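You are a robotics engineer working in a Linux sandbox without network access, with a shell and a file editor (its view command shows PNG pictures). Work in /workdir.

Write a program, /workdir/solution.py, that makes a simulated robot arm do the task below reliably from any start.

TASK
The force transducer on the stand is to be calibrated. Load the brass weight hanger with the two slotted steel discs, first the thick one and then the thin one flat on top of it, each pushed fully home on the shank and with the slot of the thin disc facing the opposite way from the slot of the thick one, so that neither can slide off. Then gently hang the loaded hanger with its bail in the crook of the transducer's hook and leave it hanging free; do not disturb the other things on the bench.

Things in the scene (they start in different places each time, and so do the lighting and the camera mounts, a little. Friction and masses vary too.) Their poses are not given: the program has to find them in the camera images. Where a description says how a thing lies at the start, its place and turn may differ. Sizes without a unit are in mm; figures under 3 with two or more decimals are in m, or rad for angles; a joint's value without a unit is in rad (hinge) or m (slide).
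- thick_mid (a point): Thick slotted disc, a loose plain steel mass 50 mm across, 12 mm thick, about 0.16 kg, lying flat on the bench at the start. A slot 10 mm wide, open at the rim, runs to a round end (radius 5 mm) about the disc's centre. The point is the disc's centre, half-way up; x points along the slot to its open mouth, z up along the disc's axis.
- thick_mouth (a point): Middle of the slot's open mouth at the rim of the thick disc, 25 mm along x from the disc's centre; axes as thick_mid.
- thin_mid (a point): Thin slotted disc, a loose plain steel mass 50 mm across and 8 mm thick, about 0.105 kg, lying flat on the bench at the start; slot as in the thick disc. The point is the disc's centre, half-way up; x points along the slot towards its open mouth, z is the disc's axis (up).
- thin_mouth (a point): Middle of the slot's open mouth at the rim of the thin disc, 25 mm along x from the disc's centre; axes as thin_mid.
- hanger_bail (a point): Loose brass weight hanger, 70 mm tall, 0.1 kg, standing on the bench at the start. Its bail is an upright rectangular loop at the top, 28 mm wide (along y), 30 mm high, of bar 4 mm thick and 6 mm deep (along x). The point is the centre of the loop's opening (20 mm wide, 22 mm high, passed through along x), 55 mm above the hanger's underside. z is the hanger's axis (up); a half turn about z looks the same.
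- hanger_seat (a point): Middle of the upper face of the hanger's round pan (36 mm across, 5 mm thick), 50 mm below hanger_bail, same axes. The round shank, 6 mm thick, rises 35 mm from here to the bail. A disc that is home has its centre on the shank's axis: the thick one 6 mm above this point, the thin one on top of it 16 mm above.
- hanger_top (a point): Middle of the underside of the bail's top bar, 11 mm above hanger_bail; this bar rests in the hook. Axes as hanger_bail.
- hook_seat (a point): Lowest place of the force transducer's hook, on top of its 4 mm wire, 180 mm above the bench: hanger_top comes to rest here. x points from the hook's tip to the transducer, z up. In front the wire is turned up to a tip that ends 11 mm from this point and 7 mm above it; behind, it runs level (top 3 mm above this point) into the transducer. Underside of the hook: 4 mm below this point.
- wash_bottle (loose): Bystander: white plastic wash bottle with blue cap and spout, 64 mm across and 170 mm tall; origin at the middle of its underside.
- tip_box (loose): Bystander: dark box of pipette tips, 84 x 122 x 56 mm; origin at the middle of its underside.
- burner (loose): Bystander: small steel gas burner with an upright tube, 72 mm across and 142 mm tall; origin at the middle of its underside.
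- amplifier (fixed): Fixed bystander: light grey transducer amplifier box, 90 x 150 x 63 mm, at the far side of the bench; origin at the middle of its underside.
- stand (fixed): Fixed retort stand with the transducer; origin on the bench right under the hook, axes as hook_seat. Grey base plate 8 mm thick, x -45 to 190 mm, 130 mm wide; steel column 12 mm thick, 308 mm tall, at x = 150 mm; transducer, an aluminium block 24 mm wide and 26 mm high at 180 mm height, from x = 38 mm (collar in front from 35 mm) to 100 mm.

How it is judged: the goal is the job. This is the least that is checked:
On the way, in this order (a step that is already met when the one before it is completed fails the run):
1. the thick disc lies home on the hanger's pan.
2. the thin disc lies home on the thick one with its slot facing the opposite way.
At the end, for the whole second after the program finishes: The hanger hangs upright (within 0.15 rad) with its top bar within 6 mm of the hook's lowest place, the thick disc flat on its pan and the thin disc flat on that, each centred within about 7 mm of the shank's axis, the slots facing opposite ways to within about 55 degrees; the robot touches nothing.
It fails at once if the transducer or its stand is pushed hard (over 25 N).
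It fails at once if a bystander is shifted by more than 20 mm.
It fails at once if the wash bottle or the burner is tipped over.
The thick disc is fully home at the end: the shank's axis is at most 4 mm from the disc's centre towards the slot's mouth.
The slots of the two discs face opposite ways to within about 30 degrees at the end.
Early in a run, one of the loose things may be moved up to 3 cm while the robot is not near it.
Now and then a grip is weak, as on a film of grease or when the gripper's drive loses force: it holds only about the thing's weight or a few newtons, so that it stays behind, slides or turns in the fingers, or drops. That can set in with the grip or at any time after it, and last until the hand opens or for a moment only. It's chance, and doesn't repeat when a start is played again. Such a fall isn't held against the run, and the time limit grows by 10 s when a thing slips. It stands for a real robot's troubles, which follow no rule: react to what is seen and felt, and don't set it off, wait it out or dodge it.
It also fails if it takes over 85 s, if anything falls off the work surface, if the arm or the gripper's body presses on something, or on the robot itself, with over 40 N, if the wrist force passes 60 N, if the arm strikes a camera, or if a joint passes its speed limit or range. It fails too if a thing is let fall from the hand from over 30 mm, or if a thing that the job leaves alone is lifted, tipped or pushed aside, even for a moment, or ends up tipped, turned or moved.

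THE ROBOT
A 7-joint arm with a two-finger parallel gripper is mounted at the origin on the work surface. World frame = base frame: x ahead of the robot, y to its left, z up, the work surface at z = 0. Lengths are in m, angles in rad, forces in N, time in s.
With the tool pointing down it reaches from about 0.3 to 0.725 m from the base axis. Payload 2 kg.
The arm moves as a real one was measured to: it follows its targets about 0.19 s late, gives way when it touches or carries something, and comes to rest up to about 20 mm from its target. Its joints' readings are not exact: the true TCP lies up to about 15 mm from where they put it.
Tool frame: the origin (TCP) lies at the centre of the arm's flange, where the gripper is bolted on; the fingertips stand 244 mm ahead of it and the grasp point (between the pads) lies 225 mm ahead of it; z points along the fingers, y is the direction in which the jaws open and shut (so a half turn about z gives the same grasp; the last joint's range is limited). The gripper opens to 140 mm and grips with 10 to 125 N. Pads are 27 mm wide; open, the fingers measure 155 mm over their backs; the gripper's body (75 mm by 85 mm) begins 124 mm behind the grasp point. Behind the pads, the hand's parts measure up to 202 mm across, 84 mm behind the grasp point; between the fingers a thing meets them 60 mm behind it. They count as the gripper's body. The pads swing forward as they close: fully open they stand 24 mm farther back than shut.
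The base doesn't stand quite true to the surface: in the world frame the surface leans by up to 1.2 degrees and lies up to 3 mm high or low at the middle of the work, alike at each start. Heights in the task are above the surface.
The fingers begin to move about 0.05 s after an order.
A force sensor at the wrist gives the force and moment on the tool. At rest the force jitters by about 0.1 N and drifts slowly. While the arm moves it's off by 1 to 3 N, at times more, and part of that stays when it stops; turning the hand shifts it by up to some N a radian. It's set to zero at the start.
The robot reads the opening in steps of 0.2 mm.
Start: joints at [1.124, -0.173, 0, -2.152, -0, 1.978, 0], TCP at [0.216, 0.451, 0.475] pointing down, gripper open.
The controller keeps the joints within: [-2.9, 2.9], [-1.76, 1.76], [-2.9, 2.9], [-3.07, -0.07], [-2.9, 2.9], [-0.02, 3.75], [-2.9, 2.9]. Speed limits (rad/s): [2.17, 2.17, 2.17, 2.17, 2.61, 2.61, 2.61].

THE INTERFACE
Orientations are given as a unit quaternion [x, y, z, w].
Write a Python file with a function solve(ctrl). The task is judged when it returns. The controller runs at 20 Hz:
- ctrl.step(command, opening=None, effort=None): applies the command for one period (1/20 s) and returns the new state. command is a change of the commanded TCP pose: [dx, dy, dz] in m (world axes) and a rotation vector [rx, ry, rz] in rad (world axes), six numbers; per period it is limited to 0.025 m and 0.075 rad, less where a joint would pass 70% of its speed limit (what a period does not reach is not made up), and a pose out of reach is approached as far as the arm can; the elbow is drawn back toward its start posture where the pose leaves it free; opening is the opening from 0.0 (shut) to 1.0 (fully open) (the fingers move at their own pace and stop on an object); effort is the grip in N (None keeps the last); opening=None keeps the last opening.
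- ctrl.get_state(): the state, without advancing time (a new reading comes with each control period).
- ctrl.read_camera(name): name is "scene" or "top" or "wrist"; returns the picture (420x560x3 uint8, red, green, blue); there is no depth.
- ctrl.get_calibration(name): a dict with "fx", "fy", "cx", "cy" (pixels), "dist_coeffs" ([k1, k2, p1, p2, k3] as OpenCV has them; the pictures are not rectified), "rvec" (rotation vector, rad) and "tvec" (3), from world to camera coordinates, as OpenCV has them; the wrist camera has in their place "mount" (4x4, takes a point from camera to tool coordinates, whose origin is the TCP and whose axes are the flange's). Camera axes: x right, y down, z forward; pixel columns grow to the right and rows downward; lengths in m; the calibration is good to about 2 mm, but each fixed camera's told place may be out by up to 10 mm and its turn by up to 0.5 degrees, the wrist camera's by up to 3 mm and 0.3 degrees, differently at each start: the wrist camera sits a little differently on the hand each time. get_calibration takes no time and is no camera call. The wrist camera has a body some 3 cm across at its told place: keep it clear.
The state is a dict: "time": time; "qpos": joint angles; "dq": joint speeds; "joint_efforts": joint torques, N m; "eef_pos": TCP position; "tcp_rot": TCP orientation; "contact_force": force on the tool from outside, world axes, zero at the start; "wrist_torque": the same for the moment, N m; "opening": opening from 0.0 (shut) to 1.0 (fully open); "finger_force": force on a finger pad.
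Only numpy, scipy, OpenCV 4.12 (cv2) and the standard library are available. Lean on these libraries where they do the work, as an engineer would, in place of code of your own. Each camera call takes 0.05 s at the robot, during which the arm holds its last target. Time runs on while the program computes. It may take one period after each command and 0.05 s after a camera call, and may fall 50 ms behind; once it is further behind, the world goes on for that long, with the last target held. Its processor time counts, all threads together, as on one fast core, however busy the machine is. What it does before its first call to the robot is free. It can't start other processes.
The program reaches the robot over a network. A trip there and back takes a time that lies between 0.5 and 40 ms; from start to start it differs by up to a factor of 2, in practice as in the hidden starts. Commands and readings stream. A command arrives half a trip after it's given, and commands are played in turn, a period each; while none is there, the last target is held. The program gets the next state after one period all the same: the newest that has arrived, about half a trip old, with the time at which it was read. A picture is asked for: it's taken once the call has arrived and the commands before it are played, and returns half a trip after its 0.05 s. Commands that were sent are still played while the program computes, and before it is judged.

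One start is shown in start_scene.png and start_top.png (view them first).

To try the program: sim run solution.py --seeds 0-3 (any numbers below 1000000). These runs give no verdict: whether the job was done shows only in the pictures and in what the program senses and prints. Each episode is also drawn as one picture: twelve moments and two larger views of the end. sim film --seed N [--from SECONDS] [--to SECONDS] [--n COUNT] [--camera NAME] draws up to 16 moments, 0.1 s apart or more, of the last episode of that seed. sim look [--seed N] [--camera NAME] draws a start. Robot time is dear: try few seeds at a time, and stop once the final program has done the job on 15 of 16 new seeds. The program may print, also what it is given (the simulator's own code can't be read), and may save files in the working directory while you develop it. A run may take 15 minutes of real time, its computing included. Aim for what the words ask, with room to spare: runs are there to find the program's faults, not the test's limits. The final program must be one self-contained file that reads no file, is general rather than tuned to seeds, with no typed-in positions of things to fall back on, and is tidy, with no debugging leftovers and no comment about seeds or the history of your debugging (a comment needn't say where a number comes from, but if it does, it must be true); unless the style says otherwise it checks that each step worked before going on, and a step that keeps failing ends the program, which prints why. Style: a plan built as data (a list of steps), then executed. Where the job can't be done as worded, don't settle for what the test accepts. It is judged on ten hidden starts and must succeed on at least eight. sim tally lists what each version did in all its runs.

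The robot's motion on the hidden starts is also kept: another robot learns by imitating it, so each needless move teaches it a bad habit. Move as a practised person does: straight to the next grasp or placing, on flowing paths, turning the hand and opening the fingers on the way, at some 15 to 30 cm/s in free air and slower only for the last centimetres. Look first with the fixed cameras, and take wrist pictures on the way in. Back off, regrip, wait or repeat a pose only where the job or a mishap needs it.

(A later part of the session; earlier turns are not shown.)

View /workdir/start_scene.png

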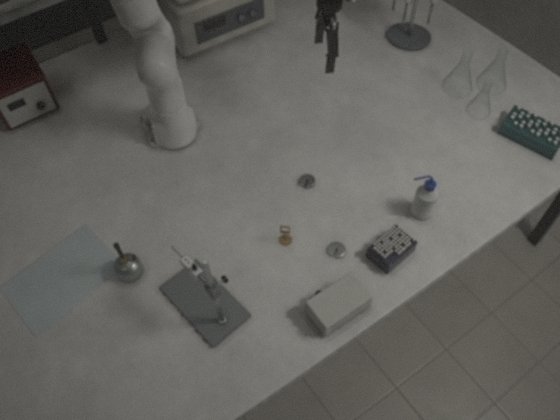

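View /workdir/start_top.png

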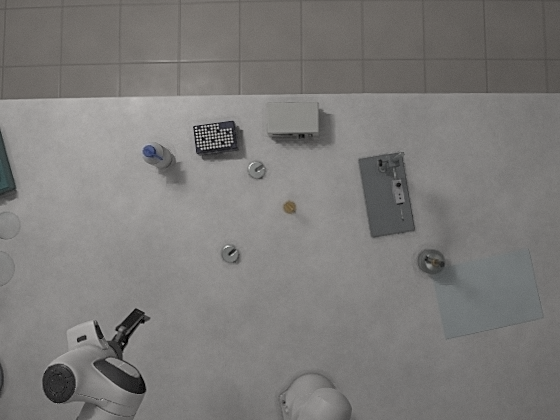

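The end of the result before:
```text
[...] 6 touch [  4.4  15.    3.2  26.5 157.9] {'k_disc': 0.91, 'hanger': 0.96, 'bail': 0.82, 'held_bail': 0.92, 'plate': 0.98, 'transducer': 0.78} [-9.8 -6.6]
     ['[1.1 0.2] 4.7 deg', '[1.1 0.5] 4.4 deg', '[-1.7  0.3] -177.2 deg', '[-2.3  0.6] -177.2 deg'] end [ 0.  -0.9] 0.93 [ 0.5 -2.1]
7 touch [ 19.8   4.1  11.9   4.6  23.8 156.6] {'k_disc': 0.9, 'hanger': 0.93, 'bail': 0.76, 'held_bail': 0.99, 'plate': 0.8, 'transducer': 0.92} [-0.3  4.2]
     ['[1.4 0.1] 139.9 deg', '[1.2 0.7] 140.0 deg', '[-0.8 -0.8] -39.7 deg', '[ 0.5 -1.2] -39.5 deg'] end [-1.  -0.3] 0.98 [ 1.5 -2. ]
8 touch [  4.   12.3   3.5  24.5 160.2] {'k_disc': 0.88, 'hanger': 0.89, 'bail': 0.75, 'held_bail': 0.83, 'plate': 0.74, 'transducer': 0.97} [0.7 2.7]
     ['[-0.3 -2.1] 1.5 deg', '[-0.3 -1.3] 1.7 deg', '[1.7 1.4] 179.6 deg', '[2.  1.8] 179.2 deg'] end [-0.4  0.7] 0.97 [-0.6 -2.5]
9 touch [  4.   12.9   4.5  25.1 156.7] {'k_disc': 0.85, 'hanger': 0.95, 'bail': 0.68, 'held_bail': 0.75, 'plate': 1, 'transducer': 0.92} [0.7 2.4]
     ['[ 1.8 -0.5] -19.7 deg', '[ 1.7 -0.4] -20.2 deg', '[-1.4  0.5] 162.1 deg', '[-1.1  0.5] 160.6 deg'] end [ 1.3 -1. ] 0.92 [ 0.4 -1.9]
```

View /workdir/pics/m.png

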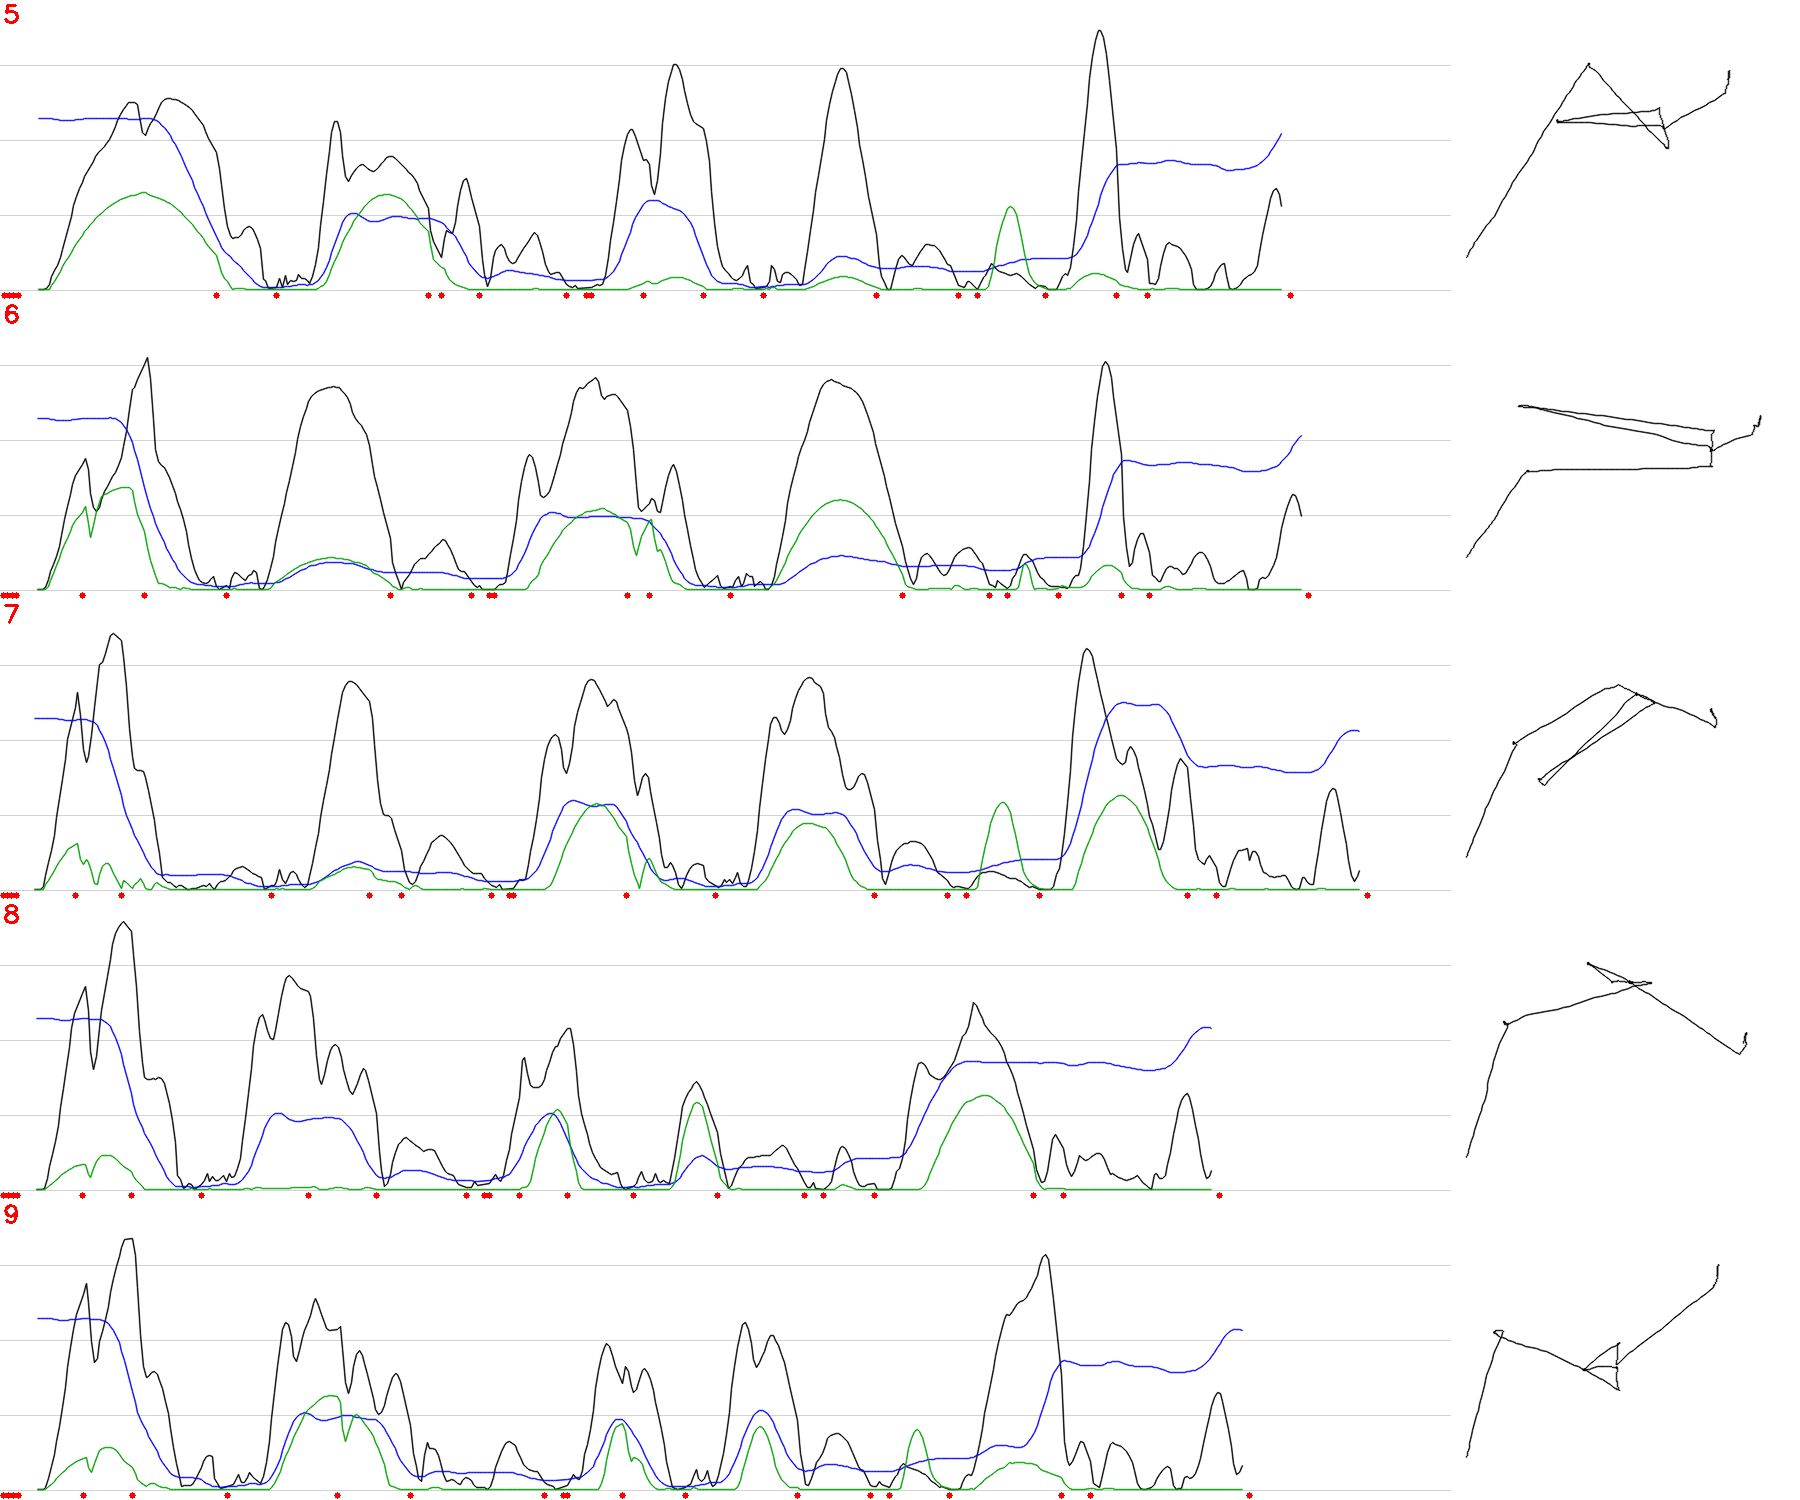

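```bash
cd /workdir && ls && wc -l src/*.py && cat src/a_head.py src/b_vision.py src/c_survey.py
```

```bash
cd /workdir && cat src/d_fit.py src/e_arm.py
```

```bash
cd /workdir && cat src/f_paths.py src/h_plan.py
```

```bash
cd /workdir && cat src/g_job.py
```

```text
data
dev.py
devtail.py
e1.py
e2.py
ed.py
ends.py
kin.py
last.txt
lg.py
lib.py
looks
pics
probe0.py
probe1.py
probe2.py
raw.py
run.sh
show.py
slips.py
solution.py
src
start_scene.png
start_top.png
stats.py
t0.py
t1.py
t10.py
t11.py
t12.py
t13.py
t14.py
t15.py
t16.py
t17.py
t18.py
t19.py
t2.py
t3.py
t4.py
t5.py
t6.py
t7.py
t8.py
t9.py
   68 src/a_head.py
  155 src/b_vision.py
  130 src/c_survey.py
  313 src/d_fit.py
  226 src/e_arm.py
  112 src/f_paths.py
  618 src/g_job.py
   46 src/h_plan.py
 1668 total
"""Load the weight hanger with the two slotted discs and hang it on the transducer's hook.

The fixed cameras give a rough layout, from which a plan (a list of steps) is built. Each step
refines its target with wrist pictures taken on the way in, finds heights by touch and checks
its own result. Lengths are in m. A hand pose is [x, y, z, yaw] of the point between the
fingertips, with the tool pointing down; the pose of a thing is [x, y, z, yaw] too.
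"""
import itertools
from contextlib import suppress
from dataclasses import dataclass, field
from functools import partial
from typing import Callable

import cv2
import numpy as np
from scipy import ndimage
from scipy.spatial.transform import Rotation

cv2.setNumThreads(1)

MM = 0.001
PERIOD = 0.05

# The things.
DISC_RADIUS, SLOT_RADIUS = 25 * MM, 5 * MM
THICKNESS = {"thick": 12 * MM, "thin": 8 * MM}
PAN_RADIUS, PAN_TOP = 18 * MM, 5 * MM
BAIL_WIDTH, BAIL_BOTTOM, BAR_UNDERSIDE, HANGER_HEIGHT = 28 * MM, 40 * MM, 66 * MM, 70 * MM
HOOK_HEIGHT, PLATE_TOP, BLOCK_TOP = 180 * MM, 8 * MM, 193 * MM
PLATE = np.array([[-45, -65], [190, -65], [190, 65], [-45, 65]]) * MM
BLOCK = np.array([[38, -12], [100, -12], [100, 12], [38, 12]]) * MM

# The robot.
TOOL_LENGTH, STROKE, PAD_WIDTH = 244 * MM, 140 * MM, 27 * MM
REACH = (0.3, 0.78)
PICTURE_AGE = 0.06                  # how much older a picture is than the state that follows it


class StepFailed(Exception):
    """A step's check found that the step did not work."""


class Hopeless(Exception):
    """The job cannot be finished from the state that it is in."""


def wrap(angle, period=2 * np.pi):
    return (angle + period / 2) % period - period / 2


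def heading(angle):
    return np.stack([np.cos(angle), np.sin(angle)], -1)


def yaw_matrix(yaw):
    c, s = np.cos(yaw), np.sin(yaw)
    return np.array([[c, -s, 0], [s, c, 0], [0, 0, 1]])


def rise(height):
    return np.array([0, 0, height, 0])


def placed(points, pose):
    """Points of a thing's own frame in the world."""
    return points @ yaw_matrix(pose[3]).T + pose[:3]


# ---------------------------------------------------------------- pictures

class Lens:
    """A camera's intrinsics and its undistortion map."""

    def __init__(self, cal):
        self.K = np.array([[cal["fx"], 0, cal["cx"]], [0, cal["fy"], cal["cy"]], [0, 0, 1]])
        self.maps = cv2.initUndistortRectifyMap(
            self.K, np.asarray(cal["dist_coeffs"], float), None, self.K, (560, 420), cv2.CV_32FC1)

    def undistort(self, image):
        return cv2.remap(np.float32(image), *self.maps, cv2.INTER_CUBIC,
                         borderMode=cv2.BORDER_REPLICATE)


@dataclass
class View:
    """An undistorted picture with the pose it was taken from."""
    rgb: np.ndarray
    K: np.ndarray
    axes: np.ndarray        # the camera's axes in the world, as columns
    centre: np.ndarray
    clear: np.ndarray = field(default_factory=lambda: np.ones((420, 560), np.float32))
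    hand: tuple = None      # for a wrist picture, the fingertips and the tool axes at that moment

    def project(self, points):
        pixels = (points - self.centre) @ self.axes @ self.K.T
        return pixels[..., :2] / pixels[..., 2:]

    def at_height(self, point, z):
        """Where the line of sight through a point meets a level plane."""
        ray = point - self.centre
        return self.centre + ray * (z - self.centre[2]) / ray[2]


def grey(rgb):
    return cv2.cvtColor(rgb, cv2.COLOR_RGB2GRAY)


def warmth(rgb):
    """Near 0 on grey things, about 0.4 on brass and negative on blue, whatever the light."""
    red, _, blue = cv2.split(rgb)
    return (red - blue) / (red + blue + 20)


def sample(image, pixels):
    """The image's values at an (n, m, 2) array of pixel positions; 0 outside the image."""
    return cv2.remap(image, np.float32(pixels), None, cv2.INTER_LINEAR)


class Chart:
    """A square piece of a view, redrawn to scale as if everything lay in one level plane."""

    def __init__(self, view, middle, half_size, cell):
        self.cell, self.z = cell, middle[2]
        self.corner = np.asarray(middle[:2]) - half_size
        basis = np.c_[[cell, 0, 0], [0, cell, 0], np.r_[self.corner, self.z] - view.centre]
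        homography = view.K @ view.axes.T @ basis
        size = (int(2 * half_size / cell) + 1,) * 2
        flags = cv2.INTER_LINEAR | cv2.WARP_INVERSE_MAP
        self.rgb = cv2.warpPerspective(view.rgb, homography, size, flags=flags,
                                       borderMode=cv2.BORDER_REPLICATE)
        self.clear = cv2.warpPerspective(view.clear, homography, size, flags=flags)

    def xy(self, pixel):
        return self.corner + np.asarray(pixel) * self.cell

    def pixel(self, xy):
        return (xy - self.corner) / self.cell

    def distance_from(self, xy):
        dx, dy = (self.xy(np.arange(len(self.rgb))[:, None]) - xy).T
        return np.hypot(dx[None, :], dy[:, None])

    def edges(self, faint):
        """Cosine and sine of twice the edge direction, fading out for edges fainter than given."""
        shade = cv2.GaussianBlur(np.log(np.maximum(grey(self.rgb), 0) + 15), (0, 0), 0.7)
        gx, gy = (cv2.Scharr(shade, cv2.CV_32F, *order, scale=1 / 32) for order in ((1, 0), (0, 1)))
        weight = self.clear / (gx * gx + gy * gy + faint ** 2)
        return (gx * gx - gy * gy) * weight, 2 * gx * gy * weight

    def _offsets(self, radius):
        n = int(radius / self.cell) + 2
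        dy, dx = np.mgrid[-n:n + 1, -n:n + 1]
        return np.hypot(dx, dy) - radius / self.cell, np.arctan2(dy, dx)

    def ring_mean(self, image, radius, wave=np.ones_like):
        off, angle = self._offsets(radius)
        ring = np.maximum(0, 1 - abs(off))
        return cv2.filter2D(image, -1, ring * wave(2 * angle) / ring.sum())

    def ring_score(self, edges, radius):
        """For each place, how well a circle about it runs along edges (1 at best)."""
        return self.ring_mean(edges[0], radius, np.cos) + self.ring_mean(edges[1], radius, np.sin)

    def spot_mean(self, image, radius):
        spot = np.clip(0.5 - self._offsets(radius)[0], 0, 1)
        return cv2.filter2D(np.float32(image), -1, spot / spot.sum())

    def match(self, edges, outline, places, yaws):
        """The best (score, place, yaw) for an outline, given as points and normal directions."""
        points, normals = outline
        turned = np.stack([points @ yaw_matrix(yaw)[:2, :2].T for yaw in yaws]) / self.cell
        pixels = np.float32(self.pixel(places))[:, None] + np.float32(turned).reshape(1, -1, 2)
        doubled = np.float32(2 * (normals + yaws[:, None]))
        score = sum((sample(part, pixels).reshape(-1, *doubled.shape) * wave(doubled)).mean(-1)
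                    for part, wave in zip(edges, (np.cos, np.sin)))
        i, j = np.unravel_index(score.argmax(), score.shape)
        return score[i, j], places[i], yaws[j]


def grid(middle, half_size, count):
    steps = np.linspace(-half_size, half_size, count)
    return middle + np.array(list(itertools.product(steps, steps)))


def disc_outline(inset=0.0):
    rim = np.linspace(0.28, 2 * np.pi - 0.28, 44)
    end = np.linspace(0.6 * np.pi, 1.4 * np.pi, 6)
    along = np.linspace(0, 22 * MM, 11)
    half = SLOT_RADIUS + inset
    points = np.vstack([heading(rim) * (DISC_RADIUS - inset), heading(end) * half,
                        np.c_[along, np.full(11, half)], np.c_[along, np.full(11, -half)]])
    return points, np.r_[rim, end + np.pi, np.repeat([-np.pi / 2, np.pi / 2], 11)]


def polygon_outline(corners, per_side):
    sides = np.roll(corners, -1, 0) - corners
    share = (np.arange(per_side)[:, None] + 0.5) / per_side
    points = (corners[:, None] + share * sides[:, None]).reshape(-1, 2)
    return points, np.repeat(np.arctan2(-sides[:, 0], sides[:, 1]), per_side)


def peaks(score, count, spacing):
    """The highest places of a score image as (value, pixel), at least a spacing apart."""
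    score = score.copy()
    for _ in range(count):
        _, value, _, pixel = cv2.minMaxLoc(score)
        yield value, pixel
        cv2.circle(score, pixel, int(spacing), -1.0, -1)


def find_discs(chart, allowed, count, clutter_weight=0.0):
    """Candidates for slotted discs in a chart as (score, pose of the upper face), best first."""
    edges = chart.edges(0.025)
    clutter = clutter_weight * chart.ring_mean(np.hypot(*edges), DISC_RADIUS + 11 * MM)
    rings = (chart.ring_score(edges, DISC_RADIUS - 0.5 * MM) - clutter) * allowed
    outline, yaws = disc_outline(0.3 * MM), np.radians(np.arange(0, 360, 6))
    found = []
    for _, pixel in peaks(rings, count, DISC_RADIUS / chart.cell):
        score, xy, yaw = chart.match(edges, outline, grid(chart.xy(pixel), 1.4 * chart.cell, 5), yaws)
        found.append((score - clutter[pixel[::-1]], np.r_[xy, chart.z, yaw]))
    return sorted(found, key=lambda item: -item[0])


# ---------------------------------------------------------------- the fixed cameras

def bench_chart(view, z, cell):
    """A chart of the bench ahead of the robot, and which of its places the arm can reach."""
    chart = Chart(view, [0.65, 0, z], 0.5, cell)
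    distance = chart.distance_from([0, 0])
    return chart, (distance > REACH[0]) & (distance < REACH[1]) & (chart.clear > 0.99)


def survey_hanger(top):
    chart, reachable = bench_chart(top, 10 * MM, 3 * MM)
    warm = warmth(chart.rgb)
    brass = np.clip((warm - np.median(warm[reachable])) / 0.15, 0, 1)
    _, value, _, pixel = cv2.minMaxLoc(chart.spot_mean(brass, PAN_RADIUS) * reachable)
    if value < 0.2:
        raise StepFailed("the top camera does not show the hanger")
    return np.r_[chart.xy(pixel), 0, 0]


def survey_discs(top):
    """Things that look like slotted discs lying by themselves, as (score, pose), best first."""
    chart, reachable = bench_chart(top, 10 * MM, 2 * MM)
    warm = cv2.blur(warmth(chart.rgb), (4, 4))
    warm -= np.median(warm[reachable])
    level = max(warm[reachable].max(), 0.12)
    coloured = chart.spot_mean((warm > 0.4 * level) | (warm < -0.7 * level), DISC_RADIUS) > 0.01
    return find_discs(chart, reachable & ~coloured, 5, clutter_weight=0.8)


def survey_stand(top):
    """The stand's pose from the outlines of its base plate and of the transducer."""
    chart, _ = bench_chart(top, PLATE_TOP, 3 * MM)
    near = chart.distance_from([0, 0]) < REACH[1] + 0.15
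    edges = cv2.pyrDown(cv2.merge(chart.edges(0.04)) * near[..., None])
    middle = PLATE.mean(0)
    points, normals = polygon_outline(PLATE - middle, 40)
    rough, half = [], 24
    for yaw in np.radians(np.arange(0, 180, 5)):
        template = np.zeros((2 * half + 1, 2 * half + 1, 2), np.float32)
        cells = np.rint(points @ yaw_matrix(yaw)[:2, :2].T / (2 * chart.cell) + half).astype(int)
        np.add.at(template, (cells[:, 1], cells[:, 0]), heading(2 * (normals + yaw)))
        _, value, _, pixel = cv2.minMaxLoc(cv2.matchTemplate(edges, template, cv2.TM_CCORR))
        rough.append((value, yaw, pixel))
    found = []
    for _, yaw, pixel in sorted(rough)[-5:]:
        xy = chart.xy(2 * np.add(pixel, half))
        low = Chart(top, np.r_[xy, PLATE_TOP], 0.16, 2.5 * MM)
        low_edges = [cv2.GaussianBlur(part, (0, 0), 0.8) for part in low.edges(0.04)]
        plate, xy, yaw = low.match(low_edges, (points[1::3], normals[1::3]),
                                   grid(xy, 6 * MM, 9), yaw + np.radians(np.arange(-4, 4.1, 0.8)))
        high = Chart(top, np.r_[xy, BLOCK_TOP], 0.11, 2.5 * MM)
        high_edges = high.edges(0.04)
        # The clamp on the column shows far more edges than the hook at the other end.
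        busy = high.spot_mean(np.hypot(*high_edges), 22 * MM)
        ends = sample(busy, high.pixel(xy + np.outer([1, -1], heading(yaw)) * 78 * MM)[None])[0]
        yaw = wrap(yaw + np.pi * ends.argmax())
        origin = xy - heading(yaw) * middle[0]
        block = high.match(high_edges, polygon_outline(BLOCK, 10), grid(origin, 3 * MM, 5),
                           np.array([yaw]))[0]
        found.append((plate + block, np.r_[origin, 0, yaw]))
    return max(found, key=lambda item: item[0])


def shade_round(view, face):
    """Log brightness against the bench about a disc, by radius (mm) and angle from the camera."""
    toward = view.centre - face[:3]
    angles = np.arctan2(toward[1], toward[0]) + np.radians(np.arange(0, 360, 5))
    offsets = np.arange(50)[:, None, None] * MM * heading(angles)
    pixels = view.project(face[:3] + np.insert(offsets, 2, 0, axis=-1))
    shade = np.log(np.maximum(sample(grey(view.rgb), pixels), 1))
    basis = np.insert(offsets, 2, 1, axis=-1)
    bench = abs(shade[42:] - np.median(shade[42:])) < 0.2
    return shade - basis @ np.linalg.lstsq(basis[42:][bench], shade[42:][bench], rcond=None)[0]


def thickness_cues(top, scene, face, scene_shift):
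    """For each fixed camera, a measure of the side and shadow that a disc shows."""
    guess = face + scene_shift
    chart = Chart(scene, guess[:3], 60 * MM, 2 * MM)
    _, scene_face = find_discs(chart, chart.distance_from(guess[:2]) < 25 * MM, 1)[0]
    above, aslant = shade_round(top, face), shade_round(scene, scene_face)
    contrast = abs(ndimage.gaussian_filter(aslant, (1, 2), mode=("nearest", "wrap")))
    extent = np.clip(np.maximum.accumulate(contrast[43::-1]) / 0.08 - 0.5, 0, 1).sum(0)
    return np.array([-3.5 * above[24:28].mean() - 12 * above[33:40].mean(),
                     0.1 * extent[np.r_[-6:7, 30:43]].mean() - 13 * aslant[33:42].mean()])


def posts(xy, radius, low, high, margin):
    """Obstacles as rows of upright cylinders [x, y, radius, low, high, wanted margin], from mm."""
    xy = np.reshape(xy, (-1, 2))
    return np.c_[xy, np.tile(np.array([radius, low, high, margin]) * MM, (len(xy), 1))]


def survey_bottle(top):
    """The wash bottle as posts, from its blue cap and spout."""
    chart = Chart(top, [0.65, 0, 135 * MM], 0.55, 3 * MM)
    warm = warmth(chart.rgb)
    blue = (np.median(warm) - warm) * chart.clear
    _, level, _, pixel = cv2.minMaxLoc(chart.spot_mean(blue, 14 * MM))
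    cap = chart.xy(pixel)
    _, blobs = cv2.connectedComponents(np.uint8(blue > 0.35 * level))
    distance = chart.distance_from(cap)
    end = cv2.minMaxLoc(distance * (blobs == blobs[pixel[::-1]]) * (distance < 75 * MM))[3]
    spout = np.linspace(cap, top.at_height(np.r_[chart.xy(end), chart.z], 165 * MM)[:2], 5)
    return np.vstack([posts(cap, 32, 0, 115, 25), posts(cap, 17, 0, 142, 25),
                      posts(spout, 5, 140, 172, 25)])


def survey_tip_box(top):
    """The tip box as posts: the place with the most fine contrast, and the outline round it."""
    chart = Chart(top, [0.75, 0, 52 * MM], 0.42, 3 * MM)
    shade = np.log(np.maximum(grey(chart.rgb), 0) + 15)
    speckle = np.minimum(abs(shade - cv2.medianBlur(shade, 5)), 0.25)
    xy = chart.xy(cv2.minMaxLoc(chart.spot_mean(speckle, 50 * MM))[3])
    corners = np.array([[-42, -61], [42, -61], [42, 61], [-42, 61]]) * MM
    _, xy, yaw = chart.match(chart.edges(0.2), polygon_outline(corners, 12), grid(xy, 15 * MM, 11),
                             np.radians(np.arange(0, 180, 4)))
    inside = np.array(list(itertools.product((-30, -10, 10, 30), (-49, -25, 0, 25, 49)))) * MM
    return posts(xy + inside @ yaw_matrix(yaw)[:2, :2].T, 15, 0, 56, 20)


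def survey_burner(top, others):
    """The burner as posts: the round outline of its size that is none of the other things."""
    chart, free = bench_chart(top, 20 * MM, 3 * MM)
    for xy in others:
        free &= chart.distance_from(xy) > 60 * MM
    xy = chart.xy(cv2.minMaxLoc(chart.ring_score(chart.edges(0.03), 36 * MM) * free)[3])
    return np.vstack([posts(xy, 38, 0, 85, 25), posts(xy, 10, 0, 142, 30)])
```

```text
# ---------------------------------------------------------------- outlines in wrist pictures

def box(x, y, z):
    """The corners of a box, given by its three ranges in mm."""
    return np.array(list(itertools.product(x, y, z))) * MM


def cylinder(radius, ends, count=24):
    """Points round both ends of an upright cylinder, given in mm."""
    ring = radius * heading(np.arange(count) * 2 * np.pi / count)
    return np.vstack([np.c_[ring, np.full(count, end)] for end in ends]) * MM


def level_rod(radius, ends, height):
    return cylinder(radius, ends, 16)[:, [2, 0, 1]] + [0, 0, height * MM]


def ball(radius, centre):
    points = np.array([p for p in itertools.product(range(-2, 3), repeat=3) if any(p)])
    return (radius * points / np.linalg.norm(points, axis=1)[:, None] + centre) * MM


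BAIL = [box((-2.8, 2.8), (-13.8, 13.8), (40.2, 43.8)), box((-2.8, 2.8), (-13.8, 13.8), (66.2, 69.8)),
        box((-2.8, 2.8), (-13.8, -10.2), (42, 68)), box((-2.8, 2.8), (10.2, 13.8), (42, 68))]
HANGER = BAIL + [cylinder(3, (5, 41), 12), cylinder(18, (0.3, 4.7))]
BASE_PLATE = [box((-44.5, 189.5), (-64.5, 64.5), (8,))]
TRANSDUCER = [np.vstack([ball(2, (-11, 0, 187)), ball(2, (0, 0, 178))]),
              level_rod(2, (0, 35), 181), level_rod(8, (35, 38), 181),
              box((38, 100), (-12, 12), (194,))]


def pad_setback(width):
    """How much farther back the pads stand at an opening than when shut (links of 100 mm)."""
    return 0.1 * (np.sqrt(1 - 0.05 ** 2) - np.sqrt(1 - (width / 0.2 - 0.05) ** 2))


def mirrored(parts):
    return parts + [part * [1, -1, 1] for part in parts]


OPEN_PADS = mirrored([np.vstack([box((-13.3, 13.3), (70, 72), (154, 217.2)),
                                 box((-11.6, 11.6), (77.5,), (154, 217.2))])])


FINGER_BIAS = np.array([7, -5, 0]) * MM     # what remains over the bench after aligning on the finger


def pad_parts(width):
    half, tip = width / 2 / MM, (TOOL_LENGTH - pad_setback(width)) / MM
    return mirrored([box((-13.5, 13.5), (half, half + 7.5), (tip - 66, tip))])


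def link_parts(width):
    """The fingers behind the pads, in the tool frame."""
    half, tip = width / 2 / MM, (TOOL_LENGTH - pad_setback(width)) / MM
    knuckle = box((-15, 15), (half + 8, half + 44), (tip - 72,))
    middle = box((-19, 19), (half / 2 + 7, half / 2 + 55), (tip / 2,))
    return mirrored([np.vstack([knuckle, middle * [0.8, 1, 1]]),
                     np.vstack([middle, box((-19, 19), (5, 65), (70,))]),
                     box((-14, 14), (half + 1, half + 16), (tip - 75, tip - 55))])


def silhouette(parts, spacing=2.5):
    """A function giving the outline of convex parts in a view: own points and image normals."""
    def outline(view, pose):
        points, normals, owners, hulls = [], [], [], []
        for index, part in enumerate(parts):
            pixels = view.project(placed(part, pose))
            first = cv2.convexHull(np.float32(pixels), returnPoints=False).ravel()
            second = np.roll(first, -1)
            sides = pixels[second] - pixels[first]
            lengths = np.linalg.norm(sides, axis=1) + 1e-9
            outward = sides[:, ::-1] * [1, -1] / lengths[:, None]
            along = np.interp(np.arange(0, lengths.sum() - 1e-6, spacing),
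                              np.r_[0, lengths.cumsum()], np.arange(len(first) + 1))
            side, share = along.astype(int), along[:, None] % 1
            points.append(part[first[side]] * (1 - share) + part[second[side]] * share)
            normals.append(outward[side])
            owners += [index] * len(side)
            hulls.append((outward, (outward * pixels[first]).sum(1)))
        points, normals, owners = np.vstack(points), np.vstack(normals), np.array(owners)
        beside = view.project(placed(points, pose)) + 2 * normals
        keep = np.all([((beside @ outward.T - limits).max(1) > 0) | (owners == index)
                       for index, (outward, limits) in enumerate(hulls)], axis=0)
        return points[keep], normals[keep]
    return outline


def disc_edges(thickness):
    """Like silhouette, for a disc's upper face and the foot of the walls that face the camera."""
    flat, angles = disc_outline(0.1 * MM)
    points, along = np.insert(flat, 2, 0, axis=1), np.insert(heading(angles + np.pi / 2), 2, 0, axis=1)
    feet = points - [0, 0, thickness - 0.5 * MM]

    def outline(view, pose):
        pixels = view.project(placed(points, pose))
        tangents = view.project(placed(points + along * MM, pose)) - pixels
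        normals = tangents[:, ::-1] * [-1, 1] / np.linalg.norm(tangents, axis=1)[:, None]
        facing = ((view.project(placed(feet, pose)) - pixels) * normals).sum(1) > 2.5
        return np.vstack([points, feet[facing]]), np.vstack([normals, normals[facing]])
    return outline


@dataclass
class Fit:
    pose: np.ndarray
    support: float      # share of the outline in sight that lies on edges
    in_sight: float     # share of the outline that is in sight

    def good(self, support, in_sight):
        return self.support > support and self.in_sight > in_sight


class Edges:
    """The gradient of one channel of a view, to which outlines are fitted."""

    def __init__(self, view, channel, faint, falling=False):
        """With falling set, only edges count across which the channel falls towards the outside."""
        self.view, self.faint, self.falling = view, faint, falling
        self.gradient = cv2.merge([cv2.Scharr(channel, cv2.CV_32F, *order, scale=1 / 32) * view.clear
                                   for order in ((1, 0), (0, 1))])

    @classmethod
    def of_shade(cls, view, dark_inside=False):
        return cls(view, -np.log(np.maximum(grey(view.rgb), 0) + 15), 0.05, dark_inside)

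    @classmethod
    def of_brass(cls, view):
        return cls(view, cv2.GaussianBlur(warmth(view.rgb), (0, 0), 0.7), 0.04, True)

    def strength(self, pixels, normals):
        """Edge strength from 0 to 1 at (n, m, 2) pixels across n normals."""
        across = np.einsum("nmk,nk->nm", sample(self.gradient, pixels), np.float32(normals))
        across = np.maximum(-across, 0) if self.falling else abs(across)
        return across / (across + self.faint)

    def search(self, outline, pose, reach, count):
        """The best (score, pose) among level shifts of a pose."""
        points, normals = outline(self.view, pose)
        world = placed(points, pose)
        shifts = np.c_[grid(0, reach, count), np.zeros(count * count)]
        moves = self.view.project(world.mean(0) + shifts) - self.view.project(world.mean(0))
        scores = self.strength(self.view.project(world)[:, None] + moves, normals).mean(0)
        return scores.max(), pose + np.r_[shifts[scores.argmax()], 0]

    def fit(self, outline, guess, spread, reaches=(4, 3, 2, 2), plain=False):
        """Pull an outline onto the edges near it; spread is the guess's uncertainty.

        For a plain face the first edge from the inside is taken, and not the strongest.
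        """
        pose, view = guess.copy(), self.view
        for reach in reaches:
            points, normals = outline(view, pose)
            pixels = view.project(placed(points, pose))
            offsets = np.arange(-reach, reach + 0.1, 0.25)
            profile = self.strength(pixels[:, None] + offsets[:, None] * normals[:, None], normals)
            if plain:
                profile[:, 5:] *= 1 - np.maximum.accumulate(profile[:, :-5], axis=1)
            profile *= 1 - 0.2 * (offsets / reach) ** 2
            height = profile.max(1)
            crest = np.maximum(profile - 0.8 * height[:, None], 1e-9)
            crest *= abs(offsets - offsets[profile.argmax(1), None]) < 1.3
            miss = crest @ offsets / crest.sum(1)
            seen = sample(view.clear, (pixels + normals)[None])[0] > 0.99
            slopes = np.stack([((view.project(placed(points, pose + nudge)) - pixels) * normals).sum(1)
                               for nudge in np.diag(spread) * 0.01], 1) / 0.01
            step = np.zeros(4)
            for _ in range(4):
                weights = seen * height ** 2 / (1 + ((miss - slopes @ step) / (0.3 * reach)) ** 2)
                step = np.linalg.solve(slopes.T * weights @ slopes + np.eye(4),
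                                       slopes.T @ (weights * miss) + (guess - pose) / spread)
            pose += step * spread
        on_edge = seen & (height > 0.3) & (abs(miss - slopes @ step) < 1.2)
        return Fit(pose, on_edge.sum() / max(seen.sum(), 1), seen.mean())


class WristCamera:
    def __init__(self, cal):
        self.lens = Lens(cal)
        self.mount = np.array(cal["mount"], float)

    def tool_view(self, image, parts):
        """A view in the tool frame, with the given parts of the hand masked."""
        view = View(self.lens.undistort(image), self.lens.K, self.mount[:3, :3], self.mount[:3, 3])
        cv2.rectangle(view.clear, (0, 0), (559, 419), 0, 7)
        hide(view, parts)
        return view

    def calibrate(self, image):
        """Correct the told mount, so that the open pads are where the picture shows them."""
        edges = Edges.of_shade(self.tool_view(image, link_parts(STROKE)), dark_inside=True)
        pads = silhouette(OPEN_PADS)
        fit = edges.fit(pads, edges.search(pads, np.zeros(4), 5 * MM, 11)[1], [3 * MM] * 3 + [0.004])
        if fit.support > 0.6:
            seen = np.eye(4)
            seen[:3] = np.c_[yaw_matrix(fit.pose[3]), fit.pose[:3]]
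            self.mount = np.linalg.inv(seen) @ self.mount
        return fit

    def shows(self, points, arm):
        """Whether points of the world are now in the picture and not behind the fingers."""
        view = View(None, self.lens.K, self.mount[:3, :3], self.mount[:3, 3])
        hide(view, pad_parts(arm.width) + link_parts(arm.width))
        return sample(view.clear, view.project((points - arm.state["eef_pos"]) @ arm.axes)[None]).all()

    def view(self, image, before, after):
        """A view in the world, from a picture and the robot's states round it."""
        view = self.tool_view(image, pad_parts(after["opening"] * STROKE)
                              + link_parts(after["opening"] * STROKE))
        share = 1 - PICTURE_AGE / max(after["time"] - before["time"], PERIOD)
        start, end = Rotation.from_quat([before["tcp_rot"], after["tcp_rot"]])
        axes = (start * (start.inv() * end) ** share).as_matrix()
        flange = before["eef_pos"] + share * (after["eef_pos"] - before["eef_pos"])
        view.hand = (flange + TOOL_LENGTH * axes[:, 2], axes)
        view.axes, view.centre = axes @ view.axes, flange + axes @ view.centre
        return view


def hide(view, parts):
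    """Mask what convex parts cover in a view."""
    for part in parts:
        hull = cv2.convexHull(np.int32(np.rint(view.project(part))))
        cv2.fillConvexPoly(view.clear, hull, 0)
        cv2.polylines(view.clear, [hull], True, 0, 4)


def camera_error(view, arm):
    """The level shift of a fixed camera's told place that makes it show the open fingers truly."""
    finger = np.vstack([box((-13.5, 13.5), (70, 101), (141,)), box((-13.5, 13.5), (55, 68), (70,))])
    outline = silhouette([part @ arm.axes.T + arm.state["eef_pos"] for part in OPEN_PADS + mirrored([finger])], 1)
    _, seen = Edges.of_shade(view, dark_inside=True).search(outline, np.zeros(4), 35 * MM, 51)
    return FINGER_BIAS - seen[:3] * view.centre[2] / (view.centre[2] - 0.7 * arm.tip[2])


def slot_direction(view, face):
    """The turn near a disc's own along which all lines in and beside its slot run."""
    yaws = face[3] + np.radians(np.arange(-14, 14.1, 0.5))
    along, across = np.linspace(3, 21, 19) * MM, np.linspace(-8, 8, 41) * MM
    xy = (face[:2] + heading(yaws)[:, None, None] * along[:, None]
          + heading(yaws + np.pi / 2)[:, None, None] * across[:, None, None])
    pixels = view.project(np.insert(xy, 2, face[2], axis=-1)).reshape(len(yaws), -1, 2)
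    shade, clear = (sample(image, pixels).reshape(xy.shape[:3]) for image in (grey(view.rgb), view.clear))
    steps = np.diff(np.log(np.maximum(shade, 0) + 15), axis=1) * (clear[:, 1:] * clear[:, :-1])
    return yaws[(steps.mean(2) ** 2).sum(1).argmax()]


def track_disc(view, guess, thickness, reach, z_spread):
    """Fit a disc of known turn within reach of a guess of its upper face."""
    edges, outline = Edges.of_shade(view), disc_edges(thickness)
    _, rough = edges.search(outline, guess, reach, int(reach / (0.25 * MM)) + 1)
    return edges.fit(outline, rough, [5 * MM, 5 * MM, z_spread, 0.003], (2, 2, 1.5))


def see_disc(view, guess, thickness, reach, z_spread):
    """Fit a disc, whatever its turn, within reach of a guess of its upper face."""
    chart = Chart(view, guess[:3], reach + DISC_RADIUS + 6 * MM, 1.25 * MM)
    score, rough = find_discs(chart, chart.distance_from(guess[:2]) < reach, 2)[0]
    if score < 0.3:
        return Fit(guess, 0.0, 0.0)
    rough[3] = slot_direction(view, rough)
    return track_disc(view, rough, thickness, 2.8 * MM, z_spread)


def brass_place(view, guess, reach):
    """The middle of the most brass within reach of a point, at that point's height."""
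    chart = Chart(view, guess, reach + PAN_RADIUS + 15 * MM, 1.5 * MM)
    warm = warmth(chart.rgb)
    brass = np.clip((warm - np.median(warm)) / 0.12, 0, 1)
    score = chart.spot_mean(brass, PAN_RADIUS) * (chart.distance_from(guess[:2]) < reach)
    return chart.xy(cv2.minMaxLoc(score)[3])


def see_hanger(view, guess, reach, z_spread, yaws):
    """Fit the empty hanger within reach of a guess, trying the given turns."""
    xy = brass_place(view, guess[:3] + [0, 0, PAN_TOP], reach)
    edges, outline = Edges.of_brass(view), silhouette(HANGER)
    _, rough = max((edges.search(outline, np.r_[xy, guess[2], yaw], 2.4 * MM, 5) for yaw in yaws),
                   key=lambda item: item[0])
    return edges.fit(outline, rough, [5 * MM, 5 * MM, z_spread, 0.3])


def see_bail(view, guess, reach, yaws):
    """Fit the bail of a hanger whose pan may be covered, keeping the hanger's height."""
    edges, outline = Edges.of_brass(view), silhouette(BAIL, 2)
    count = min(int(reach / (0.6 * MM)) + 1, 45)
    _, rough = max((edges.search(outline, np.r_[guess[:3], yaw], reach, count) for yaw in yaws),
                   key=lambda item: item[0])
    return edges.fit(outline, rough, [5 * MM, 5 * MM, 0.1 * MM, 0.2], (3, 2, 2))


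def see_held_bail(view, guess):
    """Fit the bail between the fingers, where it may have slid down."""
    edges, outline = Edges.of_brass(view), silhouette(BAIL, 2)
    _, rough = max((edges.search(outline, guess + rise(slide * MM), 0.5 * MM, 3)
                    for slide in np.arange(4, -34, -2)), key=lambda item: item[0])
    return edges.fit(outline, np.r_[guess[:2], rough[2:]], [0.1 * MM, 0.1 * MM, 5 * MM, 0.01], (3, 2))


def see_plate(view, guess, reach):
    """Fit the stand's base plate, which is darker and bluer than the bench."""
    tone = cv2.GaussianBlur(-np.log(np.maximum(grey(view.rgb), 0) + 15) - 5 * warmth(view.rgb), (0, 0), 2)
    outline = silhouette(BASE_PLATE, 4)
    _, rough = Edges(view, tone, 0.05, True).search(outline, guess, reach, 29)
    return Edges.of_shade(view).fit(outline, rough, [10 * MM, 10 * MM, 20 * MM, 0.03], (6, 5, 4), True)


def see_transducer(view, guess, reach):
    """Fit the hook's wire, the collar and the block, keeping the stand's height and turn."""
    edges, outline = Edges.of_shade(view), silhouette(TRANSDUCER, 2)
    _, rough = edges.search(outline, guess, reach, int(reach / (0.35 * MM)))
    return edges.fit(outline, rough, [5 * MM, 5 * MM, 0.1 * MM, 0.002], (2, 2))


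# ---------------------------------------------------------------- the arm

LINKS = [(0, .333, 0), (0, 0, -1), (0, .316, 1), (.0825, 0, 1), (-.0825, .384, -1), (0, 0, 1),
         (.088, .107, 1)]           # modified DH: a, d, alpha in quarter turns
# The arm is pulled to its target by springs at the joints and at the flange, against dry friction.
JOINT_SPRINGS = np.diag([32, 26, 49, 22, 35, 25, 8])
FLANGE_SPRINGS = np.diag([390, 390, 390, 15, 15, 15])
JOINT_DAMPERS = np.diag([5.5, 5.8, 5.8, 4.9, 2.6, 2.2, 0.9])
FLANGE_DAMPERS = np.diag([35, 35, 35, 1.9, 1.9, 1.9])
FRICTION = np.array([0.83, 1.15, 0.72, 0.89, 0.84, 0.71, 0.48])
ELBOW_RETURN = 0.032                # share of joint 3's angle that is drawn back in a period
INERTIA_LEAD = np.array([1, 1, 1, 0, 0, 0]) * 0.005     # lead per acceleration, s^2
DAMPING_LAG = 0.13                  # the lag, in s, to which all directions are evened out
LAGS = np.array([0.17, 0.21, 0.25, 0.29])   # the hand follows the mean of the targets of these ages
GAIN, INTEGRAL_GAIN, TURN_GAIN = 0.4, 0.058, 0.45
FORCE_LIMIT, TOUCH_FORCE, TOUCH_SPEED = 22.0, 2.0, 0.022
WEAK_GRIP = 12.0                    # a finger force below this does not hold a thing safely
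SPEED, TURN_SPEED = 0.185, 0.85      # a stroke's mean speeds; the peaks are 1.5 times as high


def jacobian(joints):
    frame, axes, origins = np.eye(4), [], []
    for (a, d, sa), angle in zip(LINKS, joints):
        c, s, ca = np.cos(angle), np.sin(angle), 1 - abs(sa)
        frame = frame @ [[c, -s, 0, a], [s * ca, c * ca, -sa, -d * sa],
                         [s * sa, c * sa, ca, d * ca], [0, 0, 0, 1]]
        axes.append(frame[:3, 2])
        origins.append(frame[:3, 3])
    return np.vstack([np.cross(axes, origins[-1] - np.array(origins)).T, np.transpose(axes)])


def pointing_down(yaw):
    return yaw_matrix(yaw) * [1, -1, -1]


def ease_in_out(u):
    u = np.clip(u, 0, 1)
    return u * u * (3 - 2 * u)


def stroke_time(change, speed=SPEED):
    distance, turn = np.linalg.norm(change[:3]), abs(change[3])
    return max(distance / speed, 2.2 * distance ** 0.5, turn / TURN_SPEED, 0.9 * turn ** 0.5, 0.15)


class Arm:
    """Moves the fingertips along a sum of smooth, overlapping strokes, with position feedback."""

    def __init__(self, ctrl):
        self.ctrl = ctrl
        self.read(ctrl.get_state())
        self.goal = np.r_[self.tip, np.arctan2(self.axes[1, 0], self.axes[0, 0])]
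        self.sent = self.goal.copy()
        self.history = [(self.time, self.sent)]
        self.strokes = []               # (start, duration, change) on the clock below
        self.clock = 0.0
        self.drive = np.zeros(7)        # -1 to 1: which way each joint is pushed against friction
        self.integral, self.lead, self.last_command = np.zeros((3, 6))
        self.opening, self.effort = 1.0, None
        self.forces = [self.force] * 11
        self.held_width = None          # the opening at which a thing was gripped
        self.carrying = False           # whether a weak grip is a reason to stop and grip anew
        self.weak_for = 0.0

    def read(self, state):
        self.state, self.time = state, state["time"]
        self.axes = Rotation.from_quat(state["tcp_rot"]).as_matrix()
        self.tip = state["eef_pos"] + TOOL_LENGTH * self.axes[:, 2]
        self.force = np.asarray(state["contact_force"])
        self.width = state["opening"] * STROKE

    @property
    def pose(self):
        yaw = np.arctan2(self.axes[1, 0], self.axes[0, 0])
        return np.r_[self.tip, self.sent[3] + wrap(yaw - self.sent[3])]

    @property
    def time_left(self):
        return max([start + duration - self.clock for start, duration, _ in self.strokes] + [0])

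    def set_fingers(self, width, effort=None):
        self.opening, self.effort = width / STROKE, effort

    def shift(self, change, duration=None, delay=0.0):
        """Add a stroke to the motion under way."""
        change = np.array(change, float)
        self.strokes.append((self.clock + max(delay, 0), duration or stroke_time(change), change))
        self.goal = self.goal + change

    def aim(self, pose, duration=None, delay=0.0):
        self.shift(pose - self.goal, duration, delay)

    def halt(self, pose):
        """Drop the motion under way and take back the lead of the target over the hand."""
        self.lead = self.lead + np.insert(self.sent - pose, 3, (0, 0))
        self.strokes, self.goal, self.sent = [], pose.copy(), pose.copy()
        self.history = [(self.time, pose.copy())]

    def brake(self):
        """End the motion under way smoothly."""
        run_out = 2.5 * (self.target(PERIOD) - self.target())
        self.strokes, self.goal, self.carrying = [], self.sent.copy(), False
        self.shift(run_out, 0.2)

    def target(self, ahead=0.0):
        return self.goal - sum(change * (1 - ease_in_out((self.clock + ahead - start) / duration))
                               for start, duration, change in self.strokes)

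    @property
    def push(self):
        """The force that has built up on the hand in the last half second."""
        return self.forces[-1] - np.median(self.forces[-11:-2], axis=0)

    def tick(self):
        """Run one control period, and watch for a knock and for the loss of a held thing."""
        self.clock += PERIOD
        self.strokes = [s for s in self.strokes if s[0] + s[1] > self.clock]
        step = self.target() - self.sent
        step /= max(1, np.linalg.norm(step[:3]) / 0.021, abs(step[3]) / 0.068)
        self.sent = self.sent + step
        command = np.r_[step[:3], 0, 0, step[3]]
        lead = self.needed_lead(command)
        self.read(self.ctrl.step(command + lead - self.lead, self.opening, self.effort))
        self.lead = lead
        self.history = self.history[-14:] + [(self.time, self.sent)]
        self.forces = self.forces[-10:] + [self.force]
        self.weak_for = self.weak_for + PERIOD if self.state["finger_force"] < WEAK_GRIP else 0
        if self.held_width and self.width < self.held_width - 5 * MM:
            self.held_width = None
            raise StepFailed("the thing slipped out of the fingers")
        if self.held_width and self.carrying and self.weak_for > 0.22:
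            raise StepFailed("the grip has gone weak")
        if np.linalg.norm(self.forces[-2:], axis=1).min() > FORCE_LIMIT and command[:3] @ self.force < 0:
            self.halt(self.pose + np.r_[3 * MM * self.force / np.linalg.norm(self.force), 0])
            raise StepFailed("the hand ran into something")

    @property
    def due(self):
        """The pose that the hand should have by now."""
        times, poses = zip(*self.history)
        return np.array([np.interp(self.time - LAGS, times, p).mean() for p in np.transpose(poses)])

    def needed_lead(self, command):
        """How far the flange's target must lead the wanted pose for the fingertips to keep to it."""
        due = self.due
        turn = TURN_GAIN * Rotation.from_matrix(pointing_down(due[3]) @ self.axes.T).as_rotvec()
        error = np.r_[due[:3] - self.tip - np.cross(turn, TOOL_LENGTH * self.axes[:, 2]), turn]
        self.integral += INTEGRAL_GAIN * np.clip(error, -0.008, 0.008)

        joints = self.state["qpos"]
        J = jacobian(joints)
        inverse = np.linalg.pinv(J)
        motion = inverse @ command + ELBOW_RETURN * joints[2] * (inverse @ J - np.eye(7))[2]
        urge = (motion + 0.18 * inverse @ error) / 0.0022
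        self.drive = np.clip(0.95 * self.drive + np.clip(urge, -0.7, 0.7), -1, 1)
        springs = JOINT_SPRINGS + J.T @ FLANGE_SPRINGS @ J
        dampers = JOINT_DAMPERS + J.T @ FLANGE_DAMPERS @ J
        torques = 0.95 * FRICTION * self.drive + (dampers - DAMPING_LAG * springs) @ motion / PERIOD
        inertia = INERTIA_LEAD * (command - self.last_command) / PERIOD ** 2
        self.last_command = command
        return J @ np.linalg.solve(springs, torques) + inertia + GAIN * error + self.integral

    def run(self, seconds):
        for _ in range(int(np.ceil(seconds / PERIOD - 1e-6))):
            self.tick()

    def run_until(self, time_left=0.0):
        while self.time_left > time_left + 1e-6:
            self.tick()

    def settle(self, tolerance, patience=0.8):
        """Finish the motion and wait for the hand to come within a distance of its goal."""
        self.run_until()
        deadline = self.time + patience
        while np.linalg.norm(self.tip - self.goal[:3]) > tolerance and self.time < deadline:
            self.tick()

    def line_up(self, tolerance, along=(0, 0)):
        """Move on until the hand is over its goal, or over the line that leads there."""
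        deadline = self.time + self.time_left + 0.8
        while self.time < deadline:
            miss = self.pose - self.goal
            aside = miss[:2] - (miss[:2] @ along) * np.asarray(along)
            if np.linalg.norm(aside) < tolerance and abs(miss[3]) < 0.06:
                return
            self.tick()

    def touch_down(self, lowest):
        """Sink until the hand meets something, and return the fingertips' height there."""
        while self.tip[2] > lowest:
            self.shift([0, 0, -TOUCH_SPEED * PERIOD, 0], 2 * PERIOD)
            self.tick()
            if self.push[2] > TOUCH_FORCE:
                self.halt(np.r_[self.goal[:2], self.tip[2], self.goal[3]])
                return self.tip[2]
            if self.goal[2] < lowest - 20 * MM:
                break
        raise StepFailed("nothing was felt where the hand should have come to rest")

    def move_fingers(self, width, seconds, effort=None):
        for between in np.linspace(self.width, width, round(seconds / PERIOD) + 1)[1:]:
            self.set_fingers(between, effort)
            self.tick()

    def grip(self, width, effort):
        """Close gently on a thing of a known width."""
        self.move_fingers(width, 0.25, effort)
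        self.set_fingers(width - 15 * MM, effort)
        self.run(0.15)
        if not -6 * MM < self.width - width < 2 * MM:
            raise StepFailed(f"the fingers closed to {self.width / MM:.0f} mm, not {width / MM:.0f} mm")
        self.held_width, self.carrying = self.width, True

    def release(self, width):
        self.held_width = None
        self.move_fingers(width, 0.2)

    def picture(self, name):
        """A camera's picture and the states just before and after it."""
        before = self.state
        image = self.ctrl.read_camera(name)
        self.read(self.ctrl.get_state())
        self.history.append((self.time, self.sent))
        return image, before, self.state
```

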